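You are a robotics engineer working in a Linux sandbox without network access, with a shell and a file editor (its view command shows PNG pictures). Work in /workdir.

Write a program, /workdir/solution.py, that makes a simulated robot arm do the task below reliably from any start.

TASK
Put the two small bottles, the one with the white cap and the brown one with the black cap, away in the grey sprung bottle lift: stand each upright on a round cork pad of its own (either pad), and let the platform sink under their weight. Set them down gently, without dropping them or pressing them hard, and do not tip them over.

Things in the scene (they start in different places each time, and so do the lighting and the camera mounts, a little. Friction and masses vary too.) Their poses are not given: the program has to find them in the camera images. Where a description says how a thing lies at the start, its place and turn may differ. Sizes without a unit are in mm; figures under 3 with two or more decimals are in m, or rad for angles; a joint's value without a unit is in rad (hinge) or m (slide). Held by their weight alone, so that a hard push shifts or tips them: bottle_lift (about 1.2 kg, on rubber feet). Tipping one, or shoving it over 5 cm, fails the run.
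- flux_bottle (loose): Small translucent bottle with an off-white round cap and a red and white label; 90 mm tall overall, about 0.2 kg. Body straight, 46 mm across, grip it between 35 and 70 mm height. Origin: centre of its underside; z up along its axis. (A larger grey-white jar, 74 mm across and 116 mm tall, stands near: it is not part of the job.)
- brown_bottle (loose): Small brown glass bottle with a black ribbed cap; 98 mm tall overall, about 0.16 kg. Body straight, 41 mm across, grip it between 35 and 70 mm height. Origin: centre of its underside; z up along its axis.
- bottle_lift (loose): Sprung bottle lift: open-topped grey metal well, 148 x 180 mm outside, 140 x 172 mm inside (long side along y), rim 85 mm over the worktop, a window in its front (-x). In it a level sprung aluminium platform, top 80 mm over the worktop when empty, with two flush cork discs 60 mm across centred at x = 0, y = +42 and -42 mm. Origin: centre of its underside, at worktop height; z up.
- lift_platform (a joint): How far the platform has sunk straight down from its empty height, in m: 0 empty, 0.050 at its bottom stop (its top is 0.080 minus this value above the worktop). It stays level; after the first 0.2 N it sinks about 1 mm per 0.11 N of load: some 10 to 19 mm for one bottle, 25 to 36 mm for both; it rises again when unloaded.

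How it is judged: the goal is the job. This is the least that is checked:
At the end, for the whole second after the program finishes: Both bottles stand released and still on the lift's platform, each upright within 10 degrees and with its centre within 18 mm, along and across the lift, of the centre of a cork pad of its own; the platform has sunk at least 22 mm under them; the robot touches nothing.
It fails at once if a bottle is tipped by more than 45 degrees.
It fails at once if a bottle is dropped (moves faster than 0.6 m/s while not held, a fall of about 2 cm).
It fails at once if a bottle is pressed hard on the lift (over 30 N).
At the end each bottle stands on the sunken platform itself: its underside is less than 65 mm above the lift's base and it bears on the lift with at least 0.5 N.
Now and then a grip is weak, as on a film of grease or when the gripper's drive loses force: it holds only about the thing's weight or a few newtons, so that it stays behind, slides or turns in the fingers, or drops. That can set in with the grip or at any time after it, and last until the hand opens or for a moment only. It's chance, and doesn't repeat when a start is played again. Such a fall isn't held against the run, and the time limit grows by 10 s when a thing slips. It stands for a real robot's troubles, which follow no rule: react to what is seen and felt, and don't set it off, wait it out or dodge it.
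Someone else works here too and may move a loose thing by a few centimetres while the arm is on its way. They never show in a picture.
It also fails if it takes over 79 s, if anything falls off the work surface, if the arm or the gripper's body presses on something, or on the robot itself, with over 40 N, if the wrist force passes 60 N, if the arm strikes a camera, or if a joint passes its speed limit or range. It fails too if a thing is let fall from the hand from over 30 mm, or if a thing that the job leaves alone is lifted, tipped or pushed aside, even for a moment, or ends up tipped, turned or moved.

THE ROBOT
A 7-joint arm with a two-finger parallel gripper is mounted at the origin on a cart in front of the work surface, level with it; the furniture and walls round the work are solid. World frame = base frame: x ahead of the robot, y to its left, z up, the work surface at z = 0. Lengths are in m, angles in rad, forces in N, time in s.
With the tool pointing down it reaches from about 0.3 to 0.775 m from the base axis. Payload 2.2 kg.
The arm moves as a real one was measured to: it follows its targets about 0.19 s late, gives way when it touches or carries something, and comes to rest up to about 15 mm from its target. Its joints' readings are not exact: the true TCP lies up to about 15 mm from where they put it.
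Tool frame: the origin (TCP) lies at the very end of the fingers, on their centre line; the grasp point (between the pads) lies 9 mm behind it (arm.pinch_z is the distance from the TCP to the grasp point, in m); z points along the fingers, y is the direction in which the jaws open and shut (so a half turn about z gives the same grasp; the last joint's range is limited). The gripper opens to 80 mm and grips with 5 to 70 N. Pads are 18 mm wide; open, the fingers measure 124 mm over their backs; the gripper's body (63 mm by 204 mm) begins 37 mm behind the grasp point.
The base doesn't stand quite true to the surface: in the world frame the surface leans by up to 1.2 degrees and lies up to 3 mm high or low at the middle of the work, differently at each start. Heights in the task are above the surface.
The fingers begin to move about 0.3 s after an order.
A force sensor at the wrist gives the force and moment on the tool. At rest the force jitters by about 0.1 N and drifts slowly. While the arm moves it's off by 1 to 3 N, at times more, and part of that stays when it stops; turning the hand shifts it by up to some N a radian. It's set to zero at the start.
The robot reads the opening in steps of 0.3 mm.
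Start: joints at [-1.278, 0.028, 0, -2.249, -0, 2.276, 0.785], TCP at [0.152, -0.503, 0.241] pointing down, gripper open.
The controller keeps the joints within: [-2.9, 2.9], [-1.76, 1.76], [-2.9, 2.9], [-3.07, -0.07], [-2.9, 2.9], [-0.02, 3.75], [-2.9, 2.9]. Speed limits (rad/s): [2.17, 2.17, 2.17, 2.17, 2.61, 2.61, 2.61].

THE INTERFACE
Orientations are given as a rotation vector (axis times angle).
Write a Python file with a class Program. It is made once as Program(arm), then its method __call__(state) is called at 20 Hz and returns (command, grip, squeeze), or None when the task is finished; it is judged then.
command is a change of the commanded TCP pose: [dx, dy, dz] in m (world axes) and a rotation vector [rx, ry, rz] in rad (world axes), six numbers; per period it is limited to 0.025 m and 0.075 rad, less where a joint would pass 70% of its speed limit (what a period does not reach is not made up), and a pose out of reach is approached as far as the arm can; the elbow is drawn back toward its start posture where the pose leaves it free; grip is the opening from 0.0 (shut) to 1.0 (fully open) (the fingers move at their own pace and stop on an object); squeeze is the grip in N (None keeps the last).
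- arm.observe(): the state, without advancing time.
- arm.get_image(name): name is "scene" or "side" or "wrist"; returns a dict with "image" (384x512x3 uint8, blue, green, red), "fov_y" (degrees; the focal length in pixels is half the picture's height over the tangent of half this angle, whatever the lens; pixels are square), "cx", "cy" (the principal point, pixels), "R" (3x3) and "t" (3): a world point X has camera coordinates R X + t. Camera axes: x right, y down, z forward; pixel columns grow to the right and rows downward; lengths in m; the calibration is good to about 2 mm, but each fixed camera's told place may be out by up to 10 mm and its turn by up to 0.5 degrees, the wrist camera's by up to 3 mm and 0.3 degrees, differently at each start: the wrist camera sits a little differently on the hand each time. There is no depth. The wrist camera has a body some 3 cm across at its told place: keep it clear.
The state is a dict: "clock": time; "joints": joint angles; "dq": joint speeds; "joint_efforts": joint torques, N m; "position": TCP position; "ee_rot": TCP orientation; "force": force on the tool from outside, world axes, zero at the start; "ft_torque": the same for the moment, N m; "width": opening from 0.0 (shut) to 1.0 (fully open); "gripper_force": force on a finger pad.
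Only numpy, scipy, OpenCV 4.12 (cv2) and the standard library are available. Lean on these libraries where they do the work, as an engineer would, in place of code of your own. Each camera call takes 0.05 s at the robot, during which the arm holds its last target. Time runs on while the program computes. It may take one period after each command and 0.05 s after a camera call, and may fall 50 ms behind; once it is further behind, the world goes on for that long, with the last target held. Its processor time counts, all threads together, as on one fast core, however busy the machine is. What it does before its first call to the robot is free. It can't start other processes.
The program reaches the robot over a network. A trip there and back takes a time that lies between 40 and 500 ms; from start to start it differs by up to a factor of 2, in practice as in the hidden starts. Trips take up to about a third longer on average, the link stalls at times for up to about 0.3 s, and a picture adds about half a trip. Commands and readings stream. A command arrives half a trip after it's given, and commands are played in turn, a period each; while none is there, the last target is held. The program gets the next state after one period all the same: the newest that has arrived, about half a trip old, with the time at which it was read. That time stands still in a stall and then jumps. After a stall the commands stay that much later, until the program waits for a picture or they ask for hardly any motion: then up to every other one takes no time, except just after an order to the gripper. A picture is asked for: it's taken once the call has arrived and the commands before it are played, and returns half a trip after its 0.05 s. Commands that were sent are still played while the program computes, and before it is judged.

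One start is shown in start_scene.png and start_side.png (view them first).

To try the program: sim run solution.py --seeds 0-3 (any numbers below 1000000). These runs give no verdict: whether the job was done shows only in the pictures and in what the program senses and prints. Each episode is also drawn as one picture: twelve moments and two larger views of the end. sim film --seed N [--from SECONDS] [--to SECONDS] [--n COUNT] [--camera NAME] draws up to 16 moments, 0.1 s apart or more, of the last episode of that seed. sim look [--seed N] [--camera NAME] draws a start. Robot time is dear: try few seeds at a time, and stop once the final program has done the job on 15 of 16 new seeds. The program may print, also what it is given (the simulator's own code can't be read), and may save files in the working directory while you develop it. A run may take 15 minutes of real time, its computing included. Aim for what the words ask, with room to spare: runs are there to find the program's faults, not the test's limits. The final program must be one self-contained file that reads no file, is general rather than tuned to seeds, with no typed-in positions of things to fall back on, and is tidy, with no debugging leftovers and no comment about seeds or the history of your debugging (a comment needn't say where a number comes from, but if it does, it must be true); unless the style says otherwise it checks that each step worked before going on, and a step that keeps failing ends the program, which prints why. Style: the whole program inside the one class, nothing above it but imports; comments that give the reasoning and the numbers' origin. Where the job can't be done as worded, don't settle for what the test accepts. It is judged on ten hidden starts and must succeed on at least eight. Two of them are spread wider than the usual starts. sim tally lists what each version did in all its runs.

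View /workdir/start_scene.png

View /workdir/start_side.png

```bash
cd /workdir; ls -la; sim --help; sim run --help; sim look --help; sim film --help; nproc; python3 -V
```

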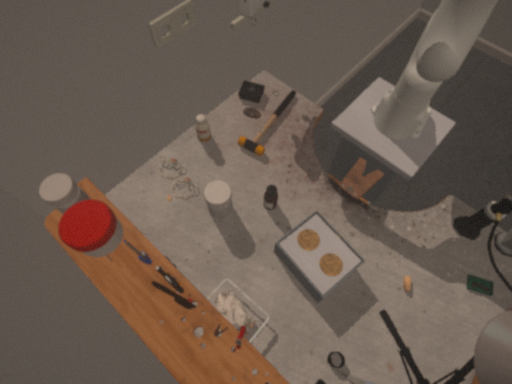

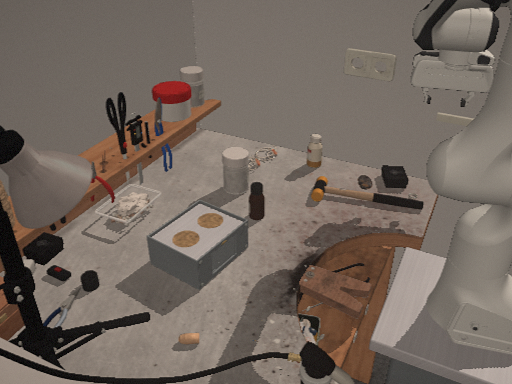

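```text
total 596
drwxr-xr-x  3 agent agent   4096 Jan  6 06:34 .
drwxr-xr-x 23 root  root    4096 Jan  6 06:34 ..
drwxr-xr-x  2 agent agent   4096 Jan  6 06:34 pics
-rw-r--r--  1 agent agent 286276 Jan  1  1970 start_scene.png
-rw-r--r--  1 agent agent 308898 Jan  1  1970 start_side.png
usage: sim [-h] {run,look,film,tally} ...

positional arguments:
  {run,look,film,tally}

options:
  -h, --help            show this help message and exit
usage: sim run [-h] [--seeds SEEDS] [--film] program

positional arguments:
  program

options:
  -h, --help     show this help message and exit
  --seeds SEEDS
  --film
usage: sim look [-h] [--seed SEED] [--camera CAMERA]

options:
  -h, --help       show this help message and exit
  --seed SEED
  --camera CAMERA
usage: sim film [-h] [--seed SEED] [--from START] [--to STOP] [--n N]
                [--camera CAMERA]

options:
  -h, --help       show this help message and exit
  --seed SEED
  --from START
  --to STOP
  --n N
  --camera CAMERA
4
Python 3.13.15
```

```bash
cd /workdir; for s in 0 1 2 3 4 5 6 7; do for c in scene side; do sim look --seed $s --camera $c; done; done; sim look --seed 0 --camera wrist; ls pics; sim tally
```

```text
picture: /workdir/pics/look_1.png
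picture: /workdir/pics/look_2.png
picture: /workdir/pics/look_3.png
picture: /workdir/pics/look_4.png
picture: /workdir/pics/look_5.png
picture: /workdir/pics/look_6.png
picture: /workdir/pics/look_7.png
picture: /workdir/pics/look_8.png
picture: /workdir/pics/look_9.png
picture: /workdir/pics/look_10.png
picture: /workdir/pics/look_11.png
picture: /workdir/pics/look_12.png
picture: /workdir/pics/look_13.png
picture: /workdir/pics/look_14.png
picture: /workdir/pics/look_15.png
picture: /workdir/pics/look_16.png
picture: /workdir/pics/look_17.png
look_1.png
look_10.png
look_11.png
look_12.png
look_13.png
look_14.png
look_15.png
look_16.png
look_17.png
look_2.png
look_3.png
look_4.png
look_5.png
look_6.png
look_7.png
look_8.png
look_9.png
no runs yet
```

```bash
cd /workdir; python3 -c "
import cv2,numpy as np
L=[cv2.imread(f'pics/look_{i}.png') for i in range(1,18)]
print(L[0].shape)
for k in (0,1):
  a=L[k:16:2]+[L[16]]
  cv2.imwrite(f'm{k}.png',np.vstack([np.hstack(a[i:i+3]) for i in (0,3,6)]))
"
```

View /workdir/m0.png

View /workdir/m1.png

```text
(384, 512, 3)
```

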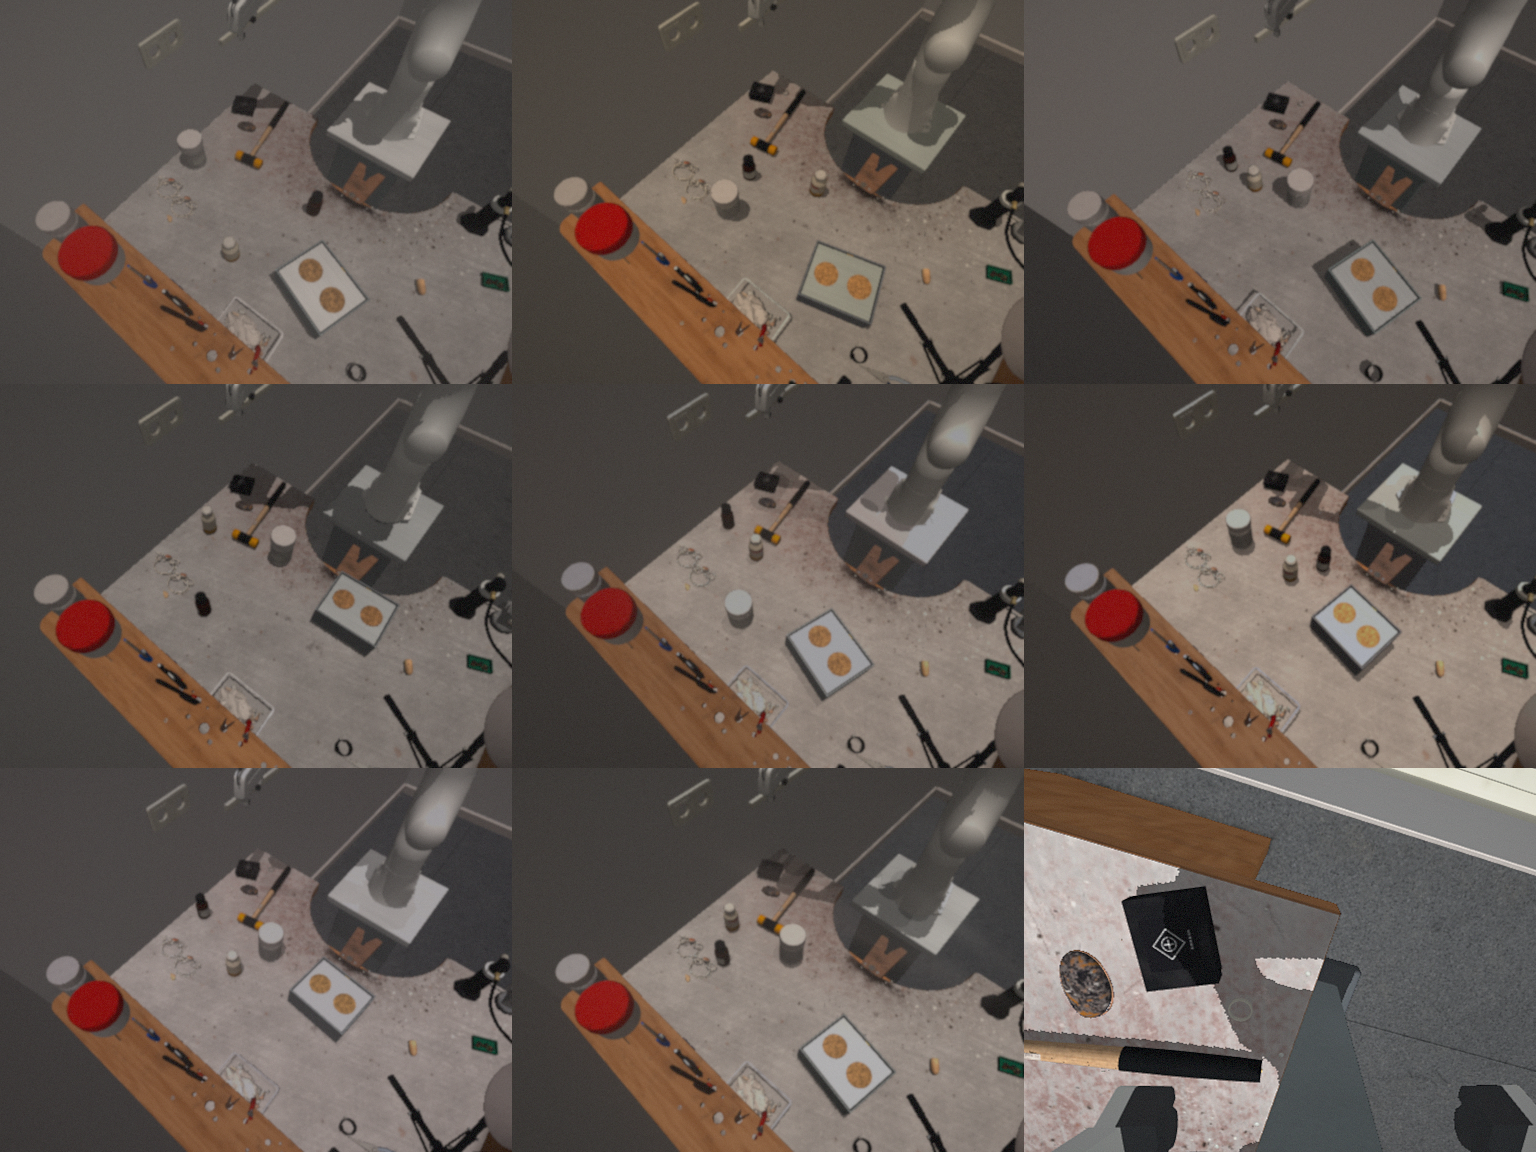

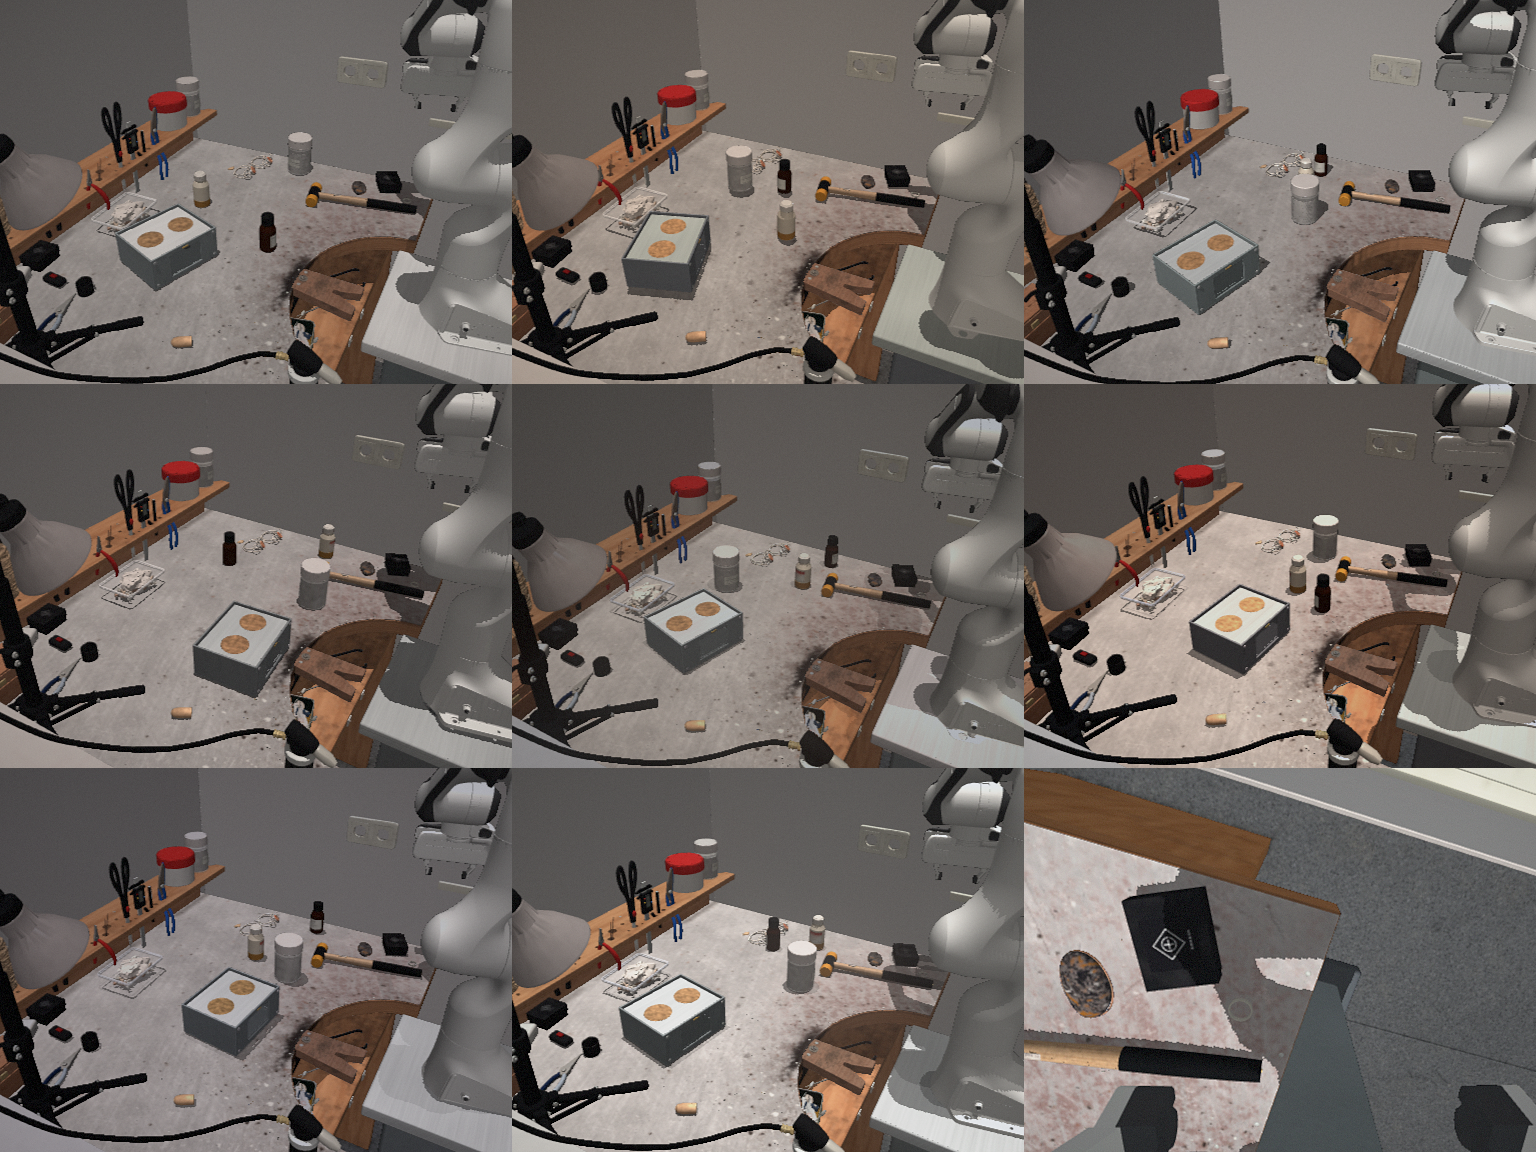

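```bash
cd /workdir; mkdir -p data; cat > probe0.py <<'E'
import numpy as np, pickle, time
class Program:
    def __init__(s, arm):
        s.arm=arm
    def __call__(s, st):
        print(st, s.arm.pinch_z, [a for a in dir(s.arm) if a[0]!='_'])
        d={}
        for n in ('scene','side','wrist'):
            im=s.arm.get_image(n); d[n]=im
            print(n,{k:v for k,v in im.items() if k!='image'}, -np.array(im['R']).T@im['t'], s.arm.observe()['clock'])
        pickle.dump((st,d),open('data/p0.pkl','wb'))
        return None
E
sim run probe0.py --seeds 0
```

```text
seed 0: ran (1.92 s)
  peaks (forces smoothed over 0.04 s; joint_speed as a share of its limit): {'wrist_N': 0.06, 'joint_speed': 0.0}
  printed:
    {'clock': 0.0, 'joints': array([-1.27805703e+00,  2.66143450e-02,  1.11816972e-04, -2.24813462e+00,
           -5.60670468e-08,  2.27646182e+00,  7.85406401e-01]), 'dq': array([-0.00287477, -0.00117585, -0.00259387, -0.00010328,  0.00142491,
            0.00389561,  0.00022552]), 'joint_efforts': array([ -0.10231709, -28.63941059,  -0.04993678,  20.77313048,
             0.47648512,   2.22276352,  -0.03420361]), 'position': array([ 0.15166612, -0.50300359,  0.24199409]), 'ee_rot': array([ 2.52095688e+00, -1.87295856e+00,  2.16177537e-03]), 'force': array([0., 0., 0.]), 'ft_torque': array([-0.00190081, -0.00122952, -0.00285913]), 'gripper_force': 0.0, 'width': 0.9994285714285716} 0.0088 ['PlanningError', 'get_image', 'observe', 'pinch_z']
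    scene {'fov_y': 60.62345975694433, 'cx': 254.77294107575085, 'cy': 194.94326528143677, 'R': array([[-0.61514091,  0.78840062,  0.00511109],
           [ 0.68851966,  0.54034567, -0.4837016 ],
           [-0.3841124 , -0.29402556, -0.87521805]]), 't': array([ 0.45681111, -0.23443289,  1.14945142])} [0.8839334  0.10449273 0.89029026] 0.1583
    side {'fov_y': 42.29085787910548, 'cx': 255.89591854421968, 'cy': 183.60927324877827, 'R': array([[-0.89316426, -0.44946043, -0.01558615],
           [-0.22122609,  0.46926443, -0.8548976 ],
           [ 0.39155667, -0.76011592, -0.51856259]]), 't': array([0.40920399, 0.25782888, 1.02857709])} [0.01977863 0.8447689  0.7601768 ] 0.375
    wrist {'fov_y': 51.603838266776954, 'cx': 255.88945716508263, 'cy': 190.17524336630697, 'R': array([[-9.57451696e-01, -2.88592535e-01,  7.73661410e-04],
           [-2.69509644e-01,  8.95093408e-01,  3.55207464e-01],
           [-1.03202722e-01,  3.39885480e-01, -9.34787173e-01]]), 't': array([0.01007572, 0.44542786, 0.5267635 ])} [ 0.18405755 -0.57483103  0.33418467] 0.5667
1 run
```

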